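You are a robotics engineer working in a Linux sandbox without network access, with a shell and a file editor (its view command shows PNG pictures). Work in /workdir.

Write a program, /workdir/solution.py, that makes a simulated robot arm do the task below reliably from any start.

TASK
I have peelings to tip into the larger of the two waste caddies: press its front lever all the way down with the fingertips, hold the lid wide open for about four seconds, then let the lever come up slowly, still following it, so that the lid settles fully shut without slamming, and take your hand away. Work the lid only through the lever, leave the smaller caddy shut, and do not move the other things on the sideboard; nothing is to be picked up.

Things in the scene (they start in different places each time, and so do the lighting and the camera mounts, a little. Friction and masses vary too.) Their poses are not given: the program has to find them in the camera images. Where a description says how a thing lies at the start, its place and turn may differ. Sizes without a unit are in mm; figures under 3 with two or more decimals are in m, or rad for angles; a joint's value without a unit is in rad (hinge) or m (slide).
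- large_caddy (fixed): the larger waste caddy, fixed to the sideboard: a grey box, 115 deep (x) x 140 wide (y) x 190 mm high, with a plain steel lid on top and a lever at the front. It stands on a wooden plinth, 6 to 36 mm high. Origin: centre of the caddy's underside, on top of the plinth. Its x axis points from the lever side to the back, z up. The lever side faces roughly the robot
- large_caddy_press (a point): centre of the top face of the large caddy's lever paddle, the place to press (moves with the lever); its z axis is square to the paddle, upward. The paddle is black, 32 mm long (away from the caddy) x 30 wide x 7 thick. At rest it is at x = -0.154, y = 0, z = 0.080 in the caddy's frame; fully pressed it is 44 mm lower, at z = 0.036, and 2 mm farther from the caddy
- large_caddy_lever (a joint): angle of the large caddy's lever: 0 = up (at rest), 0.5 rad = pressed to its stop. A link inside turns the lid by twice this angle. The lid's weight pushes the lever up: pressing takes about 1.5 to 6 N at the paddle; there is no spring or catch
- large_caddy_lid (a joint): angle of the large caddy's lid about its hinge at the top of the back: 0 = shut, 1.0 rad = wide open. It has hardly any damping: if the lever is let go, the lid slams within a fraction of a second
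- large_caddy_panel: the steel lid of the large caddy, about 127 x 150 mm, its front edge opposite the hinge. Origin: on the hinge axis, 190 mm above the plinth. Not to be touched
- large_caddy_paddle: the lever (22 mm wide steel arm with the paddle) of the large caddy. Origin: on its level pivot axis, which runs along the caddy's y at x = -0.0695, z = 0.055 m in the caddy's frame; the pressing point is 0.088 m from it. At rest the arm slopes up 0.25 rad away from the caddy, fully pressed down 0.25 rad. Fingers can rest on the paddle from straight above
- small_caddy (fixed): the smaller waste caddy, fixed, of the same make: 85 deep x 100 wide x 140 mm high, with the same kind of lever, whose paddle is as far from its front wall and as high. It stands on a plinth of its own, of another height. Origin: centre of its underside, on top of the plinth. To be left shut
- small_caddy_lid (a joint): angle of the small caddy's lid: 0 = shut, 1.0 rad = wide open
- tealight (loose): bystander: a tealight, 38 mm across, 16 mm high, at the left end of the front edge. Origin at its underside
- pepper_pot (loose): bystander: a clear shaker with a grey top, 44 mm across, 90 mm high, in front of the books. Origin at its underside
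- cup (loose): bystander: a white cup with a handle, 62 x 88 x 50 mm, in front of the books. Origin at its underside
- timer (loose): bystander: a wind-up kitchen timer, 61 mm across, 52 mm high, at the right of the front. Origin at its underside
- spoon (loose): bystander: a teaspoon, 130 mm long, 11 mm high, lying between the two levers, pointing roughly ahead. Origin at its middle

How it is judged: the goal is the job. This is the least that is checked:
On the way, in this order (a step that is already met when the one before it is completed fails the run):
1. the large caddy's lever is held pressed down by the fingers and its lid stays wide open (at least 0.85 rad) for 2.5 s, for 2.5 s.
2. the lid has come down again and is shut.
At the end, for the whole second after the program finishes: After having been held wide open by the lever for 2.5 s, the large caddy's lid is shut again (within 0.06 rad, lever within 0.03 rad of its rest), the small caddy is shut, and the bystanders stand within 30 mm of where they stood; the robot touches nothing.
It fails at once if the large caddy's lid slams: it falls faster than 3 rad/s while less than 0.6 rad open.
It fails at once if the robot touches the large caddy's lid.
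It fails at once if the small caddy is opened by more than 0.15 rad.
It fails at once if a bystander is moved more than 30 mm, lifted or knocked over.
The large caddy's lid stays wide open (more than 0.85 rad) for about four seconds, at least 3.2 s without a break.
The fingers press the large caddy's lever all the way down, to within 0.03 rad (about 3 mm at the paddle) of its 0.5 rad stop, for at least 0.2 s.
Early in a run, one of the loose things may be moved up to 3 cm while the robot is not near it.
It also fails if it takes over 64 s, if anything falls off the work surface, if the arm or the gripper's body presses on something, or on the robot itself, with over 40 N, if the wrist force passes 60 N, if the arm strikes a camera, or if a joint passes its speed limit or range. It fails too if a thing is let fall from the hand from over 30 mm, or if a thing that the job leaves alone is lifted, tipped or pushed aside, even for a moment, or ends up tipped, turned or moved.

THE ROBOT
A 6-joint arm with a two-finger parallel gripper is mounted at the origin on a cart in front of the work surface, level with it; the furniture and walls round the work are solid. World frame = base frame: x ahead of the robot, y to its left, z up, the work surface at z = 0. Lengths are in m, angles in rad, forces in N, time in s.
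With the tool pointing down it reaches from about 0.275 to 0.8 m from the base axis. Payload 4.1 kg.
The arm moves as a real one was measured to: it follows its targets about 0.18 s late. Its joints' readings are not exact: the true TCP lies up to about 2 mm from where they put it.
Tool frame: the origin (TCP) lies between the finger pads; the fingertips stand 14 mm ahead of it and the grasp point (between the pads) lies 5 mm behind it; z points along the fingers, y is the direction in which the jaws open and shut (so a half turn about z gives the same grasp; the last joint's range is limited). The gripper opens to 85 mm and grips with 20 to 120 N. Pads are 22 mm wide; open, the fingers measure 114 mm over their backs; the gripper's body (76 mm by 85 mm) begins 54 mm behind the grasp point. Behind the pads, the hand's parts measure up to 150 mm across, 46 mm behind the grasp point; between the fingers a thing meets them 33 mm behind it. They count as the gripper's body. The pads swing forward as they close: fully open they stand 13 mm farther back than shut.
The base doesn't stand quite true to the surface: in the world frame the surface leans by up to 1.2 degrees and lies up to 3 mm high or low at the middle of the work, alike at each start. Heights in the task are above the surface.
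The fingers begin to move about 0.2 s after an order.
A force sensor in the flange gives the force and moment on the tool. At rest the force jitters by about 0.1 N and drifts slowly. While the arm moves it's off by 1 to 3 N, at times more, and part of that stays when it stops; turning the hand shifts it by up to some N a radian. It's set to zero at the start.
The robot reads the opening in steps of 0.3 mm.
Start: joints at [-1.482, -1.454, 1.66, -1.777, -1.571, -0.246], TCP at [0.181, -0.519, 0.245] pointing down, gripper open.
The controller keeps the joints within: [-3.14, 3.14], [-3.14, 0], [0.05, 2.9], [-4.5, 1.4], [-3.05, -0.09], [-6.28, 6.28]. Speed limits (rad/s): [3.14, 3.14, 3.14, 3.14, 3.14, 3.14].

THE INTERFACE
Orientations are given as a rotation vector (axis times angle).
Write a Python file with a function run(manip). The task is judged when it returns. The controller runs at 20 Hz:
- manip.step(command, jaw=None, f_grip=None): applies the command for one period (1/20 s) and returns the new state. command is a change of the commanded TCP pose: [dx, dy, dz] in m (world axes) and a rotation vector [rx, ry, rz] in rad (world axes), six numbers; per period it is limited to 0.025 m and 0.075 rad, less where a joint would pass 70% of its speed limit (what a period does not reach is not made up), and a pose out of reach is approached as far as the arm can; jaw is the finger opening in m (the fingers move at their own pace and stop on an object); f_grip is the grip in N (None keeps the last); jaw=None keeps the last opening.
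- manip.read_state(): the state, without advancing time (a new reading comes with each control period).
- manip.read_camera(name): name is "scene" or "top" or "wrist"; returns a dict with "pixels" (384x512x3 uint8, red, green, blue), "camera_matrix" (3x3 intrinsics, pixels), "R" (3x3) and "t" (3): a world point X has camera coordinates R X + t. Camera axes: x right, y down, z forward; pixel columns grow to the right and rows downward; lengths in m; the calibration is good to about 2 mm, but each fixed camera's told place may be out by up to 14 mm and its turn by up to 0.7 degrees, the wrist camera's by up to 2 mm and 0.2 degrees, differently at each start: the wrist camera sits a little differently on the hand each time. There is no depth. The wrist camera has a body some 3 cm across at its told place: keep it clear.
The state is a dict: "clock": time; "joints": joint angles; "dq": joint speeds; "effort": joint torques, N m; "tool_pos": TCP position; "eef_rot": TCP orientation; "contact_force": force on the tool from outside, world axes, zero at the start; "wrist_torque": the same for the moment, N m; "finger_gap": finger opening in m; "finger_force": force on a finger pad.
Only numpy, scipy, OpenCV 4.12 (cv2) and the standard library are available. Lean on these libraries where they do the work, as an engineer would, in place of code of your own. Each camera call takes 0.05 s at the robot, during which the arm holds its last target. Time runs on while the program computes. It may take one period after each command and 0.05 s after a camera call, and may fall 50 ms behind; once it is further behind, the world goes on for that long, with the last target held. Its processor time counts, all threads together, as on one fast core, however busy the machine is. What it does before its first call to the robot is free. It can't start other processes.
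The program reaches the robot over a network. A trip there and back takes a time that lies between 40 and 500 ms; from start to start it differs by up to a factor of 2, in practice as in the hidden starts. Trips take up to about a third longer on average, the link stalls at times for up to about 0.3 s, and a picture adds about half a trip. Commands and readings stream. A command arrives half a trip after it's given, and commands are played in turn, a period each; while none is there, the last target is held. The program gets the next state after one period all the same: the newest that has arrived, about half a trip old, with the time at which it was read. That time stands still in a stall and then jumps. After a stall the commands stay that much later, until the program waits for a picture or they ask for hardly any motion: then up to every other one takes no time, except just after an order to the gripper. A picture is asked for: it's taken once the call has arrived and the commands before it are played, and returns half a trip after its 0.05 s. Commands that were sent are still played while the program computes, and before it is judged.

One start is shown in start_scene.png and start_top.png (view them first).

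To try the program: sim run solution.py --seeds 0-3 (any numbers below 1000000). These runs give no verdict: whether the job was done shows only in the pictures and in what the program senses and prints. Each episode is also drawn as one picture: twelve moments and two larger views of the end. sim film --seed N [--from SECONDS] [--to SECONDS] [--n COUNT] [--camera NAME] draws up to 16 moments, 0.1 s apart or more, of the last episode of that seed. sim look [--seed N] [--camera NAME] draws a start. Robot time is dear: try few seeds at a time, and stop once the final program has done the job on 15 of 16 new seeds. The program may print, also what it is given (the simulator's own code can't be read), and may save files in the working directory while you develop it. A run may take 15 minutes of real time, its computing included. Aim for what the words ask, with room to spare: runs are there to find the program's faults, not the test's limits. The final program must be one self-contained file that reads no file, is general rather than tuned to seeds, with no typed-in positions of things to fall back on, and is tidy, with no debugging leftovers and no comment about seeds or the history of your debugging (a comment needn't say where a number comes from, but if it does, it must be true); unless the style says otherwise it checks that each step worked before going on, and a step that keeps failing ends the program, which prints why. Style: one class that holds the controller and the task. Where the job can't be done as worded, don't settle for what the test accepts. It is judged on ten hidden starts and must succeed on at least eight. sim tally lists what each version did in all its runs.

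View /workdir/start_scene.png

View /workdir/start_top.png

```bash
cd /workdir; ls -la; sim --help; sim run --help; sim look --help; sim film --help; nproc; python3 -c "import cv2,scipy,numpy;print(cv2.__version__)"
```

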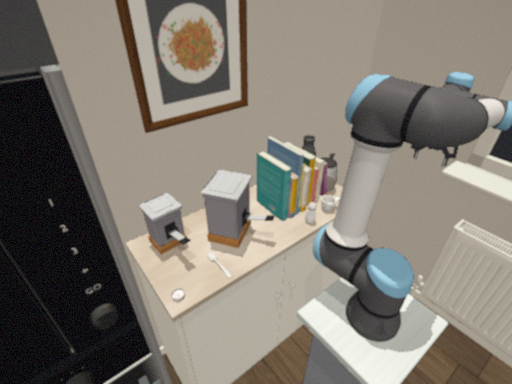

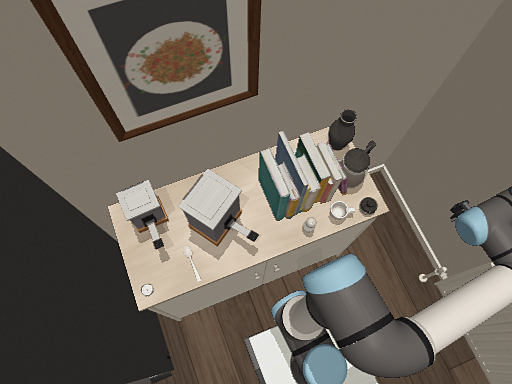

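```text
total 608
drwxr-xr-x  3 agent agent   4096 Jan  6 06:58 .
drwxr-xr-x 23 root  root    4096 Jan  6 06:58 ..
drwxr-xr-x  2 agent agent   4096 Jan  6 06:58 pics
-rw-r--r--  1 agent agent 330631 Jan  1  1970 start_scene.png
-rw-r--r--  1 agent agent 278402 Jan  1  1970 start_top.png
usage: sim [-h] {run,look,film,tally} ...

positional arguments:
  {run,look,film,tally}

options:
  -h, --help            show this help message and exit
usage: sim run [-h] [--seeds SEEDS] [--film] program

positional arguments:
  program

options:
  -h, --help     show this help message and exit
  --seeds SEEDS
  --film
usage: sim look [-h] [--seed SEED] [--camera CAMERA]

options:
  -h, --help       show this help message and exit
  --seed SEED
  --camera CAMERA
usage: sim film [-h] [--seed SEED] [--from START] [--to STOP] [--n N]
                [--camera CAMERA]

options:
  -h, --help       show this help message and exit
  --seed SEED
  --from START
  --to STOP
  --n N
  --camera CAMERA
4
4.12.0
```

```bash
cd /workdir; for s in 0 1 2 3 4 5; do for c in top scene; do sim look --seed $s --camera $c; done; done; sim look --seed 0 --camera wrist; ls pics; sim tally
```

```text
picture: /workdir/pics/look_1.png
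picture: /workdir/pics/look_2.png
picture: /workdir/pics/look_3.png
picture: /workdir/pics/look_4.png
picture: /workdir/pics/look_5.png
picture: /workdir/pics/look_6.png
picture: /workdir/pics/look_7.png
picture: /workdir/pics/look_8.png
picture: /workdir/pics/look_9.png
picture: /workdir/pics/look_10.png
picture: /workdir/pics/look_11.png
picture: /workdir/pics/look_12.png
picture: /workdir/pics/look_13.png
look_1.png
look_10.png
look_11.png
look_12.png
look_13.png
look_2.png
look_3.png
look_4.png
look_5.png
look_6.png
look_7.png
look_8.png
look_9.png
no runs yet
```

```bash
cd /workdir; python3 -c "
import cv2,numpy as np
I=[cv2.imread(f'pics/look_{i}.png') for i in range(1,14)]
print(I[0].shape)
cv2.imwrite('a.png',np.vstack([np.hstack(I[0:6:2]),np.hstack(I[6:12:2])]))
cv2.imwrite('b.png',np.vstack([np.hstack(I[1:6:2]),np.hstack(I[7:12:2])]))
"
```

View /workdir/a.png

View /workdir/b.png

View /workdir/pics/look_13.png

```text
(384, 512, 3)
```

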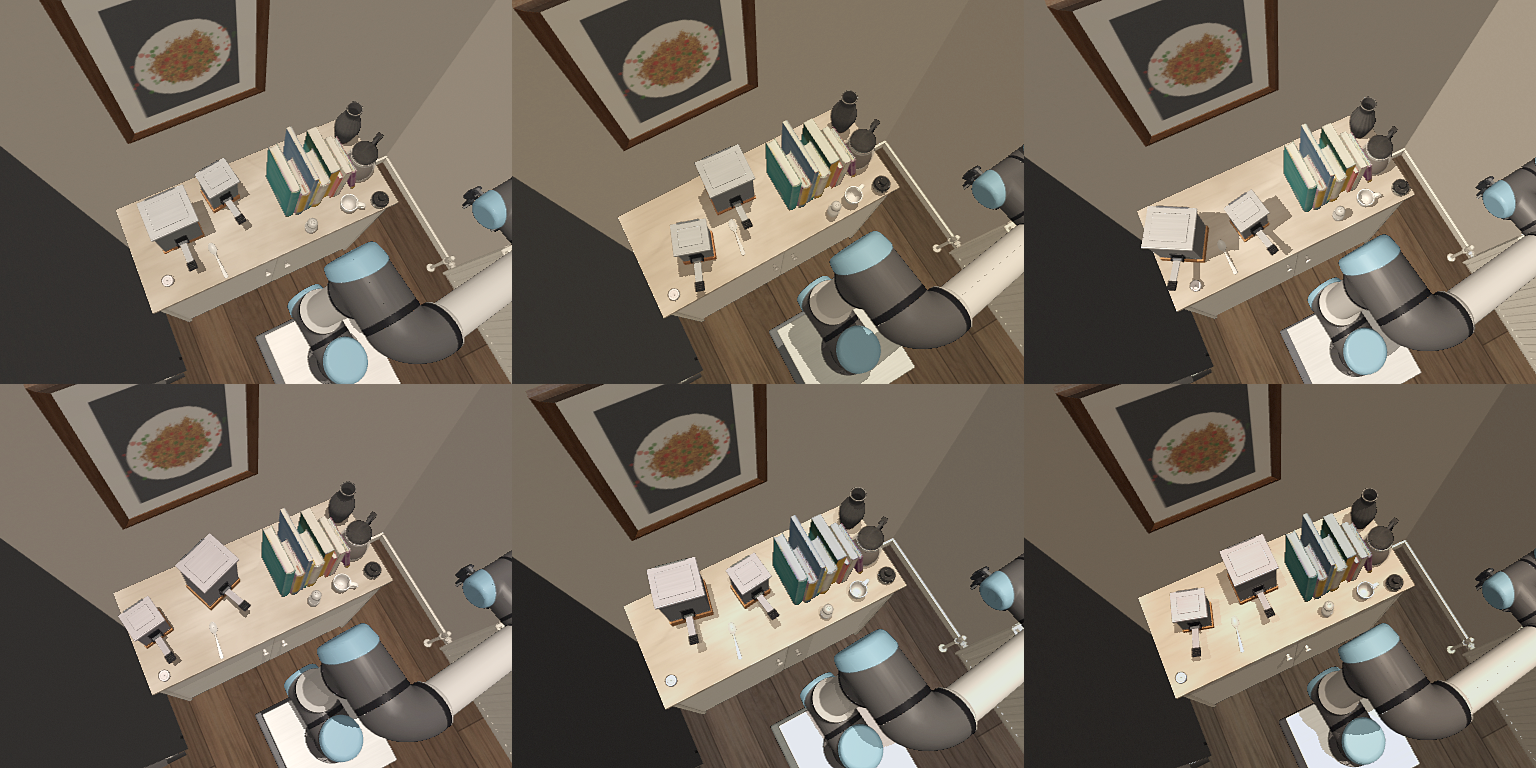

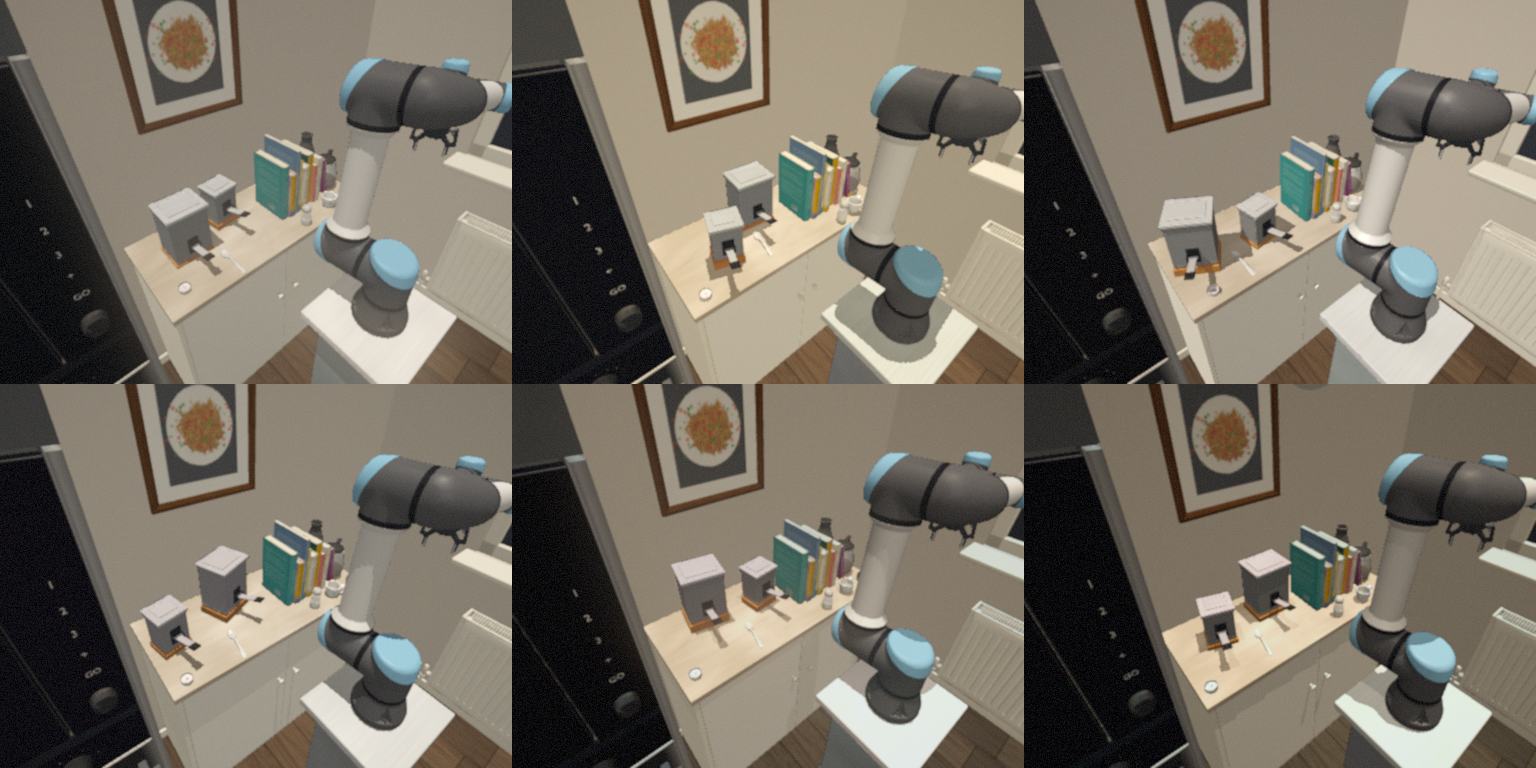

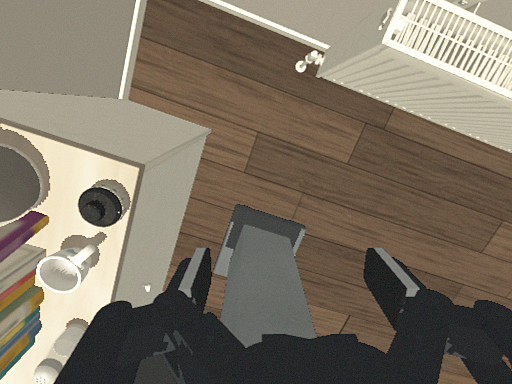

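```bash
cd /workdir; mkdir -p data; cat > probe0.py <<'E'
import numpy as np, pickle, time
def run(m):
    s=m.read_state(); print(s)
    d={'s':s}
    for c in ('top','scene','wrist'):
        d[c]=m.read_camera(c); print(c,d[c]['camera_matrix'],d[c]['R'],-d[c]['R'].T@d[c]['t'],m.read_state()['clock'],list(d[c]))
    pickle.dump(d,open('/workdir/data/p0.pkl','wb'))
E
sim run probe0.py --seeds 0; ls data
```

```text
seed 0: ran (1.96 s)
  peaks (forces smoothed over 0.04 s; joint_speed as a share of its limit): {'wrist_N': 0.03, 'joint_speed': 0.0}
  printed:
    {'clock': 0.0, 'joints': array([-1.482108, -1.4535  ,  1.660008, -1.777296, -1.5708  , -0.24612 ]), 'dq': array([ 0.00132387, -0.00028248, -0.00135146, -0.00215182, -0.00095053,
           -0.00026322]), 'effort': array([-3.74499006e-01, -2.79132342e+01, -2.26712544e+01, -2.55355357e+00,
           -2.96676527e-02,  1.31453291e-02]), 'tool_pos': array([ 0.18071727, -0.51944069,  0.24530186]), 'eef_rot': array([-2.56052792e+00,  1.82024074e+00,  1.28809112e-05]), 'contact_force': array([0., 0., 0.]), 'wrist_torque': array([-8.88671063e-05, -1.25038858e-03,  7.56373053e-04]), 'finger_force': 0.0, 'finger_gap': 0.085248}
    top [[416.36149      0.         252.67670578]
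     [  0.         416.36149    194.56431331]
     [  0.           0.           1.        ]] [[-0.42160358 -0.90676784 -0.00474442]
     [-0.84943667  0.39676762 -0.3478977 ]
     [ 0.31734488 -0.14264483 -0.9375205 ]] [0.13082032 0.20530681 1.38272748] 0.1583 ['pixels', 'camera_matrix', 'R', 't']
    scene [[307.55790785   0.         260.85018168]
     [  0.         307.55790785 190.81934054]
     [  0.           0.           1.        ]] [[-0.64826708 -0.76062087 -0.0347229 ]
     [-0.42555799  0.39975878 -0.81184563]
     [ 0.63138751 -0.51151619 -0.58283874]] [-0.20053605  0.55937551  0.79656215] 0.3917 ['pixels', 'camera_matrix', 'R', 't']
    wrist [[265.46607924   0.         257.88010608]
     [  0.         265.46607924 195.27370394]
     [  0.           0.           1.        ]] [[-9.45011483e-01 -3.27037116e-01  1.46469798e-04]
     [-3.10784870e-01  8.98187994e-01  3.10919751e-01]
     [-1.01813856e-01  2.93777214e-01 -9.50436156e-01]] [ 0.22243368 -0.59081818  0.37527479] 0.6 ['pixels', 'camera_matrix', 'R', 't']
1 run
p0.pkl
```

```bash
cd /workdir; cat > t.py <<'E'
import numpy as np,pickle,cv2
from scipy.spatial.transform import Rotation as Ro
d=pickle.load(open('data/p0.pkl','rb'))
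s=d['s'];Rt=Ro.from_rotvec(s['eef_rot']).as_matrix();w=d['wrist']
print(Rt);print(Rt.T@w['R'].T, Rt.T@(-w['R'].T@w['t']-s['tool_pos']))
c=d['top']
xs=np.arange(1.0,0.1,-0.001);ys=np.arange(0.8,-0.6,-0.001)
X,Y=np.meshgrid(xs,ys,indexing='ij')
P=np.stack([X,Y,0*X],-1)@c['R'].T+c['t'];P=P@c['camera_matrix'].T
im=cv2.remap(c['pixels'][...,::-1],(P[...,0]/P[...,2]).astype('f4'),(P[...,1]/P[...,2]).astype('f4'),cv2.INTER_CUBIC)
for i in range(0,900,100): cv2.line(im,(0,i),(1400,i),(0,255,0));cv2.putText(im,'%.1f'%xs[i],(0,i+12),0,.5,(0,255,255))
for i in range(0,1400,100): cv2.line(im,(i,0),(i,900),(0,255,0));cv2.putText(im,'%.1f'%ys[i],(i,890),0,.5,(0,255,255))
cv2.imwrite('a.png',im)
E
python3 t.py
```

View /workdir/a.png

```text
[[ 3.28588146e-01 -9.44473309e-01 -4.39629033e-06]
 [-9.44473308e-01 -3.28588146e-01  7.96872514e-06]
 [-8.97081708e-06  1.53375025e-06 -1.00000000e+00]]
[[-1.64174487e-03 -9.50437600e-01 -3.10911037e-01]
 [ 9.99998642e-01 -1.60543590e-03 -3.72698238e-04]
 [-1.44921322e-04 -3.10911227e-01  9.50438945e-01]] [ 0.08112048 -0.01594604 -0.12997369]
```

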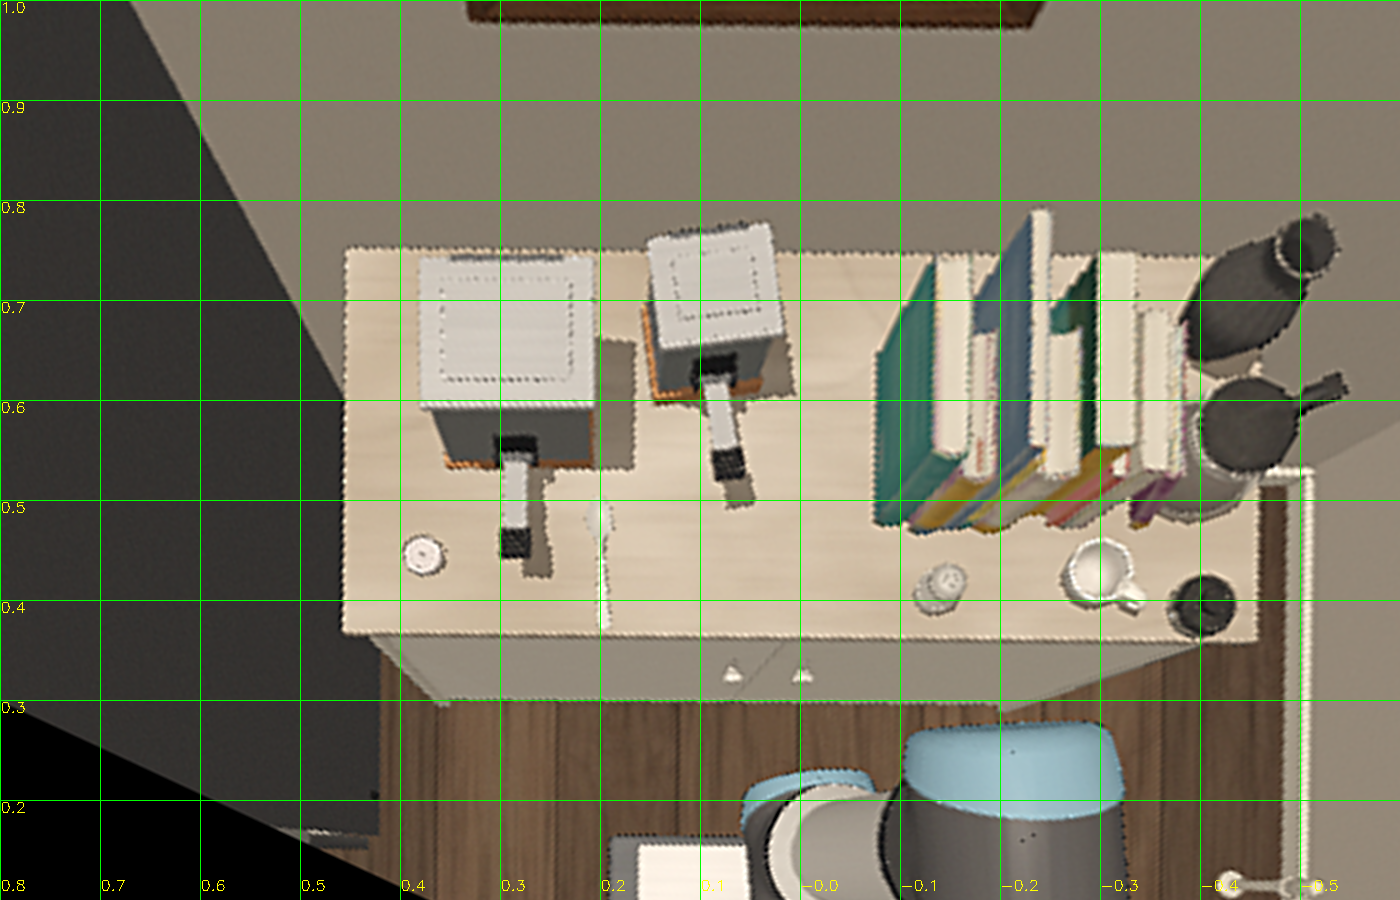

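```bash
cd /workdir; mkdir -p looks; for s in $(seq 0 39); do p=$(sim look --seed $s --camera top | awk '{print $2}'); cp $p looks/top_$s.png; done; python3 -c "
import cv2,numpy as np
I=[cv2.resize(cv2.imread(f'looks/top_{i}.png')[110:340,85:345],None,fx=1.3,fy=1.3) for i in range(40)]
cv2.imwrite('a.png',np.vstack([np.hstack(I[r*5:r*5+5]) for r in range(4)]))
cv2.imwrite('b.png',np.vstack([np.hstack(I[r*5:r*5+5]) for r in range(4,8)]))
"
```

View /workdir/a.png

View /workdir/b.png

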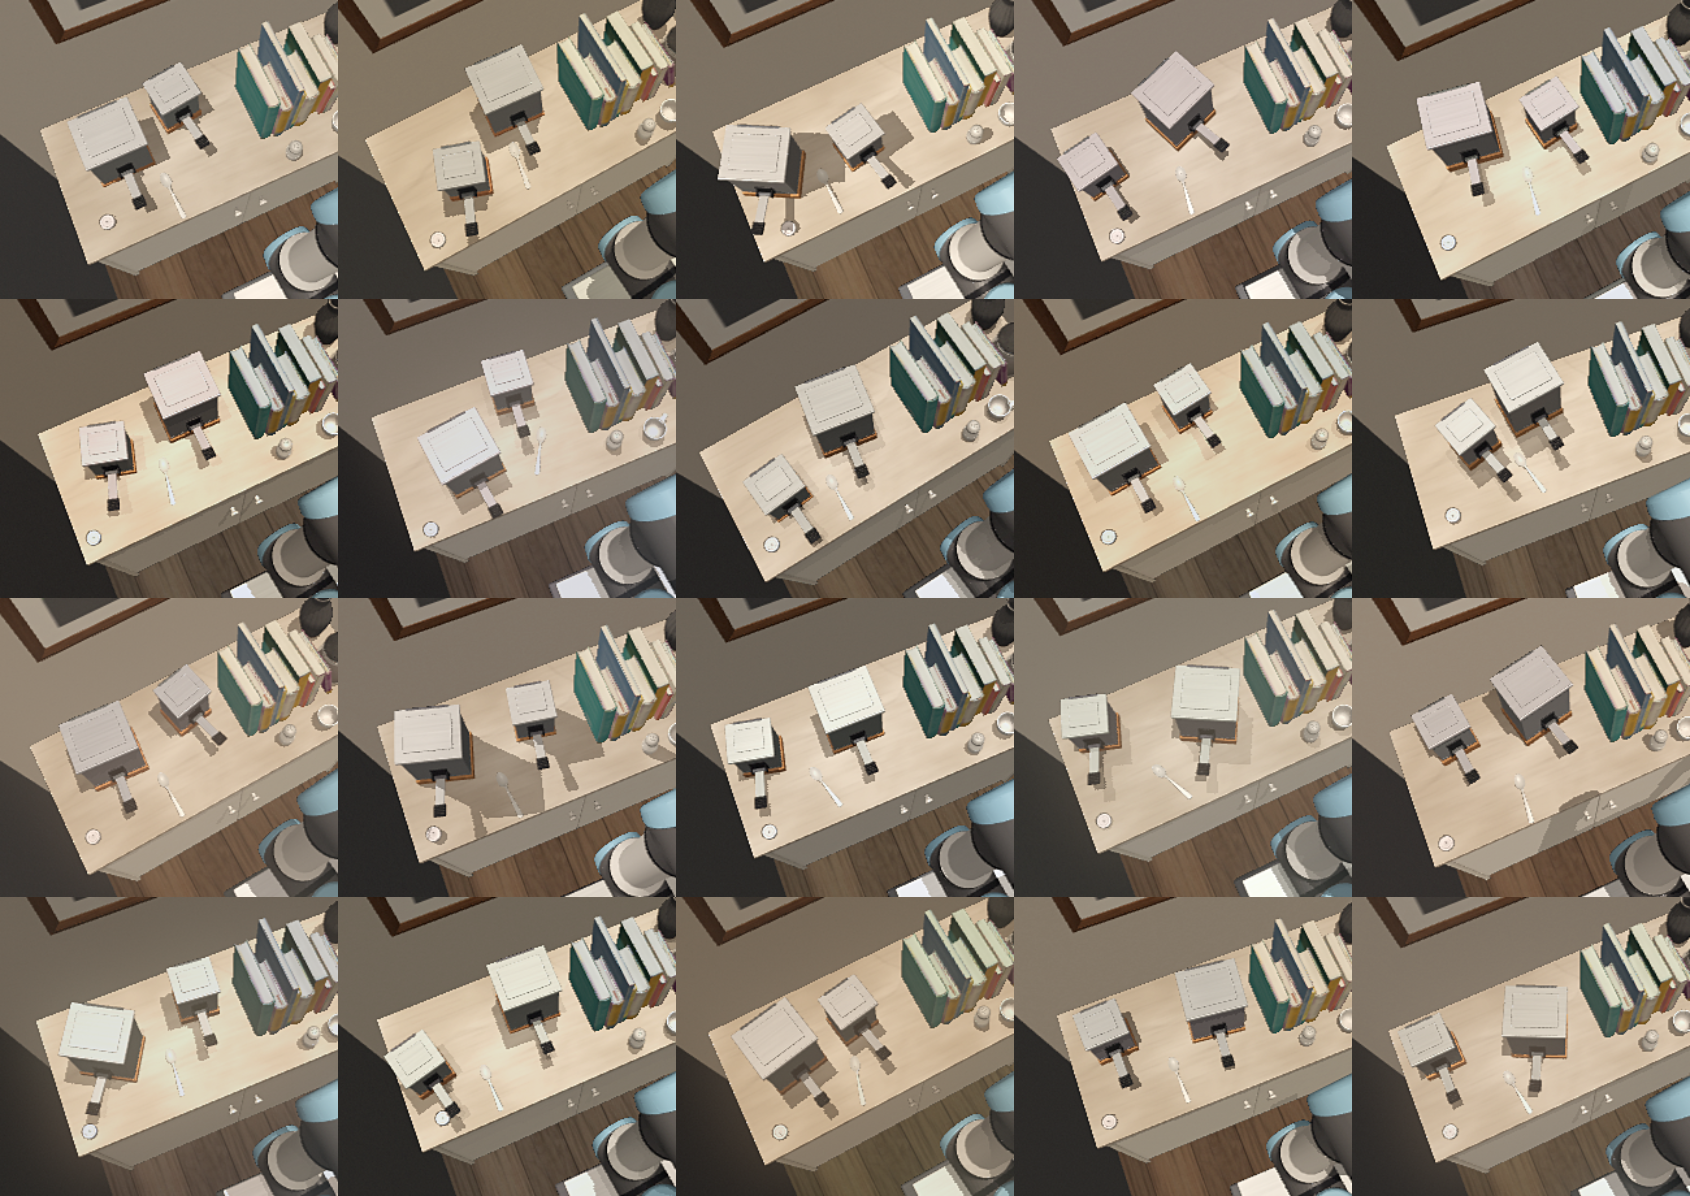

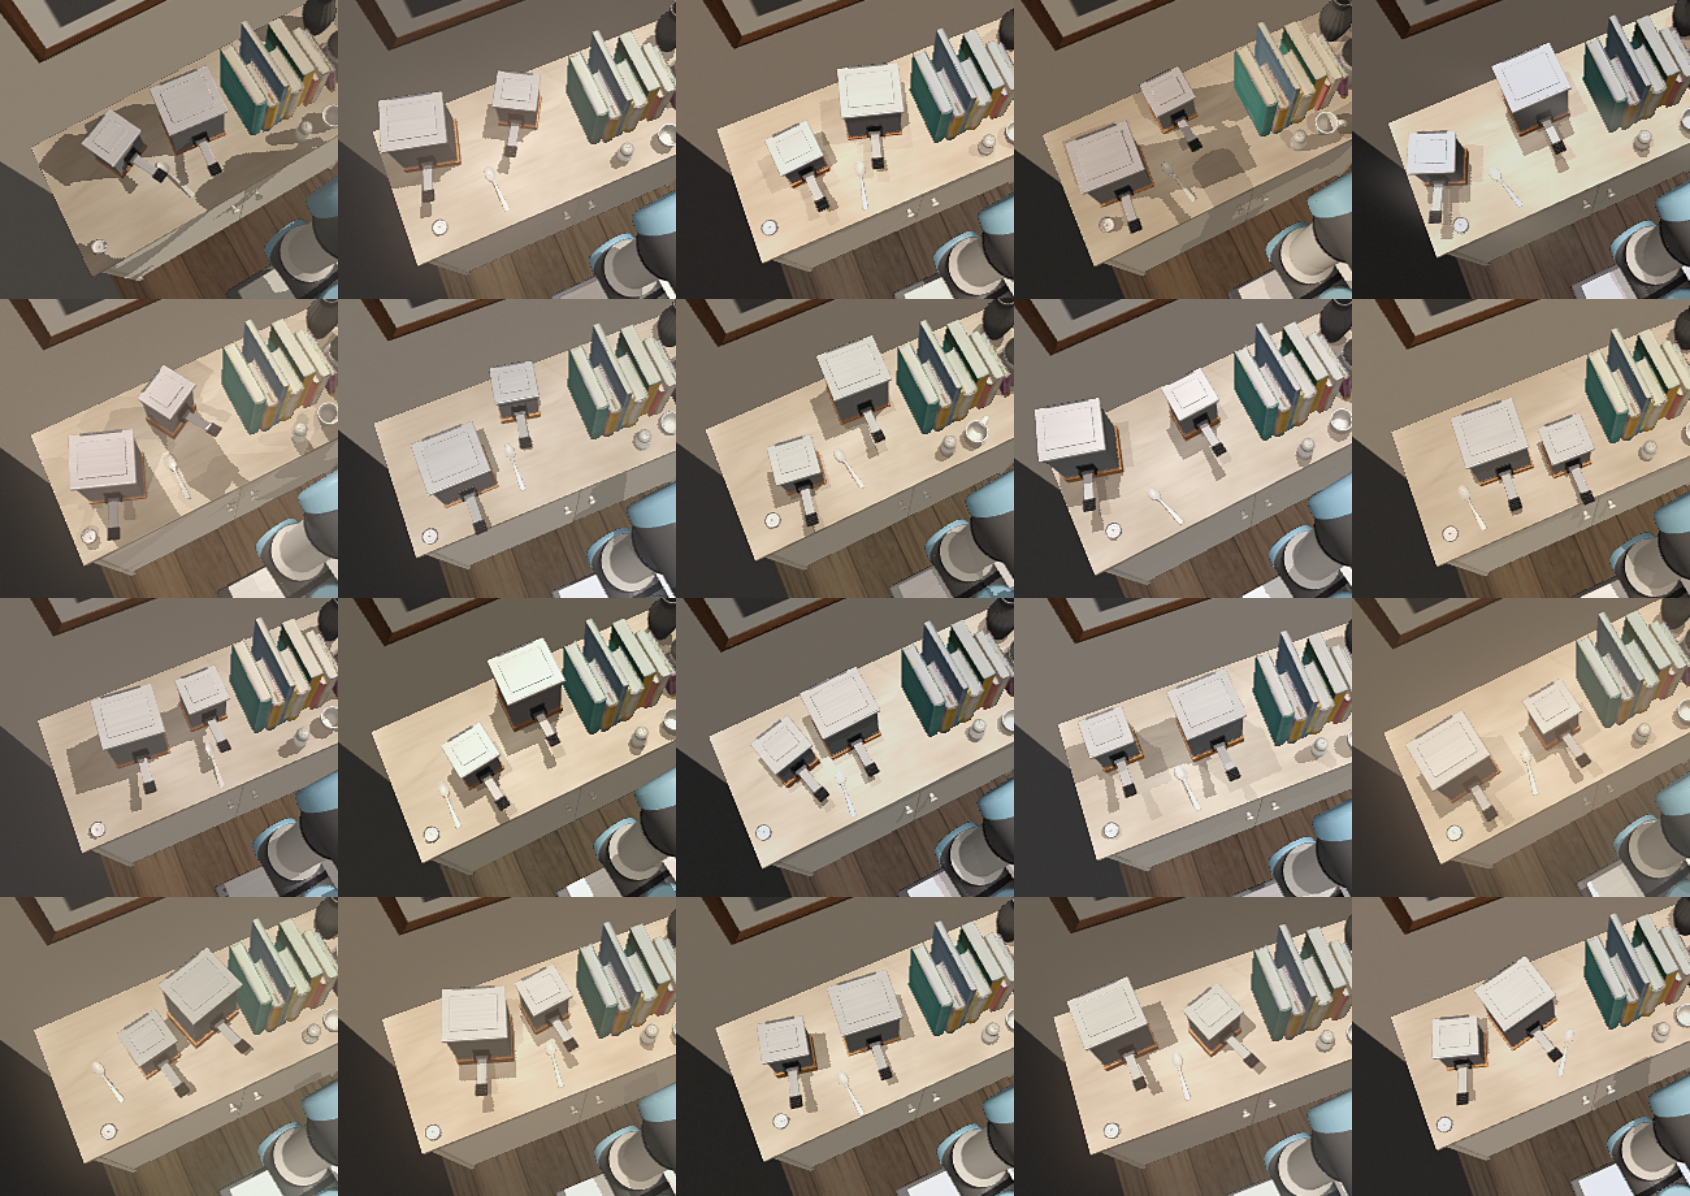

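```bash
cd /workdir; cat > probe1.py <<'E'
import numpy as np, pickle
from scipy.spatial.transform import Rotation as Ro
def run(m):
    s=m.read_state(); P=np.array(s['tool_pos']); Rm=Ro.from_rotvec(s['eef_rot']).as_matrix()
    st={'p':P,'a':np.arctan2(Rm[1,0],Rm[0,0])}; log=[]; pics=[]
    def go(p,a,T,jaw=None):
        p0,a0=st['p'].copy(),st['a']; p=np.array(p,float)
        c0=np.array([np.hypot(*p0[:2]),np.arctan2(p0[1],p0[0]),p0[2],a0]);c1=np.array([np.hypot(*p[:2]),np.arctan2(p[1],p[0]),p[2],a])
        n=int(T*20)
        for i in range(1,n+1):
            u=(1-np.cos(np.pi*i/n))/2; c=c0+(c1-c0)*u
            q=np.array([c[0]*np.cos(c[1]),c[0]*np.sin(c[1]),c[2]])
            s=m.step([*(q-st['p']),0,0,c[3]-st['a']],jaw=jaw); st['p']=q; st['a']=c[3]; log.append((q,s))
    def pic(*names):
        for i in range(10): log.append((st['p'],m.step(np.zeros(6))))
        for n in names: pics.append((n,m.read_camera(n),m.read_state()))
        s=m.read_state();print(s['clock'],st['p'],s['tool_pos'],s['contact_force'],s['joints'],s['finger_gap'])
    pics.append(('top',m.read_camera('top'),s))
    go([0.15,-0.42,0.38],st['a'],1.5,0.0)
    go([0.43,0.2,0.36],np.pi,4.5); pic('wrist')
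    go([0.56,0.16,0.36],np.pi,1.2); pic('wrist')
    go([0.47,0.20,0.28],np.pi,1.2); pic('wrist')
    go([0.47,0.35,0.28],np.pi,1.2); pic('wrist')
    go([0.435,0.28,0.28],np.pi,1.); 
    go([0.435,0.28,0.17],np.pi,1.2); pic('wrist','top','scene')
    pickle.dump((log,pics),open('/workdir/data/p1.pkl','wb'))
E
sim run probe1.py --seeds 0; python3 -c "
import pickle,cv2,numpy as np
l,p=pickle.load(open('data/p1.pkl','rb'))
I=[x[1]['pixels'][...,::-1] for x in p]
cv2.imwrite('a.png',np.vstack([np.hstack(I[:4]),np.hstack(I[4:8])]))
cv2.imwrite('b.png',cv2.resize(np.hstack([I[2],I[3]]),None,fx=2,fy=2,interpolation=cv2.INTER_CUBIC))
"
```

View /workdir/a.png

View /workdir/b.png

```text
seed 0: ran (17.45 s)
  peaks (forces smoothed over 0.04 s; joint_speed as a share of its limit): {'wrist_N': 0.57, 'joint_speed': 0.29}
  printed:
    6.9 [0.43 0.2  0.36] [0.43001237 0.19998938 0.36000165] [  7.098234   -16.90748905   0.23591415] [ 0.14886  -1.654896  1.57086  -1.486764 -1.570788 -2.982504] 0.0
    8.85 [0.56 0.16 0.36] [0.55998762 0.16000791 0.35999868] [  7.13745637 -16.21985224  -0.21427684] [ 0.046152 -1.389432  1.291392 -1.472748 -1.570788 -3.085284] 0.0
    10.7917 [0.47 0.2  0.28] [0.47001277 0.19999164 0.28002096] [  7.62804339 -16.43590275   0.16847338] [ 0.136848 -1.561572  1.685772 -1.695    -1.570788 -2.994564] 0.0
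    12.7333 [0.47 0.35 0.28] [0.47000605 0.349983   0.28000761] [  7.144363   -16.48123595  -0.07393638] [ 0.409344 -1.379976  1.484448 -1.675272 -1.570788 -2.722068] 0.0
    16.0917 [0.435 0.28  0.17 ] [0.43500921 0.28000222 0.17000762] [  7.34179291 -16.83858283   0.49893758] [ 0.3099   -1.475724  1.886892 -1.98198  -1.570788 -2.821524] 0.0
seed 0 drawn, picture: /workdir/pics/film_2_0.png
1 run
```

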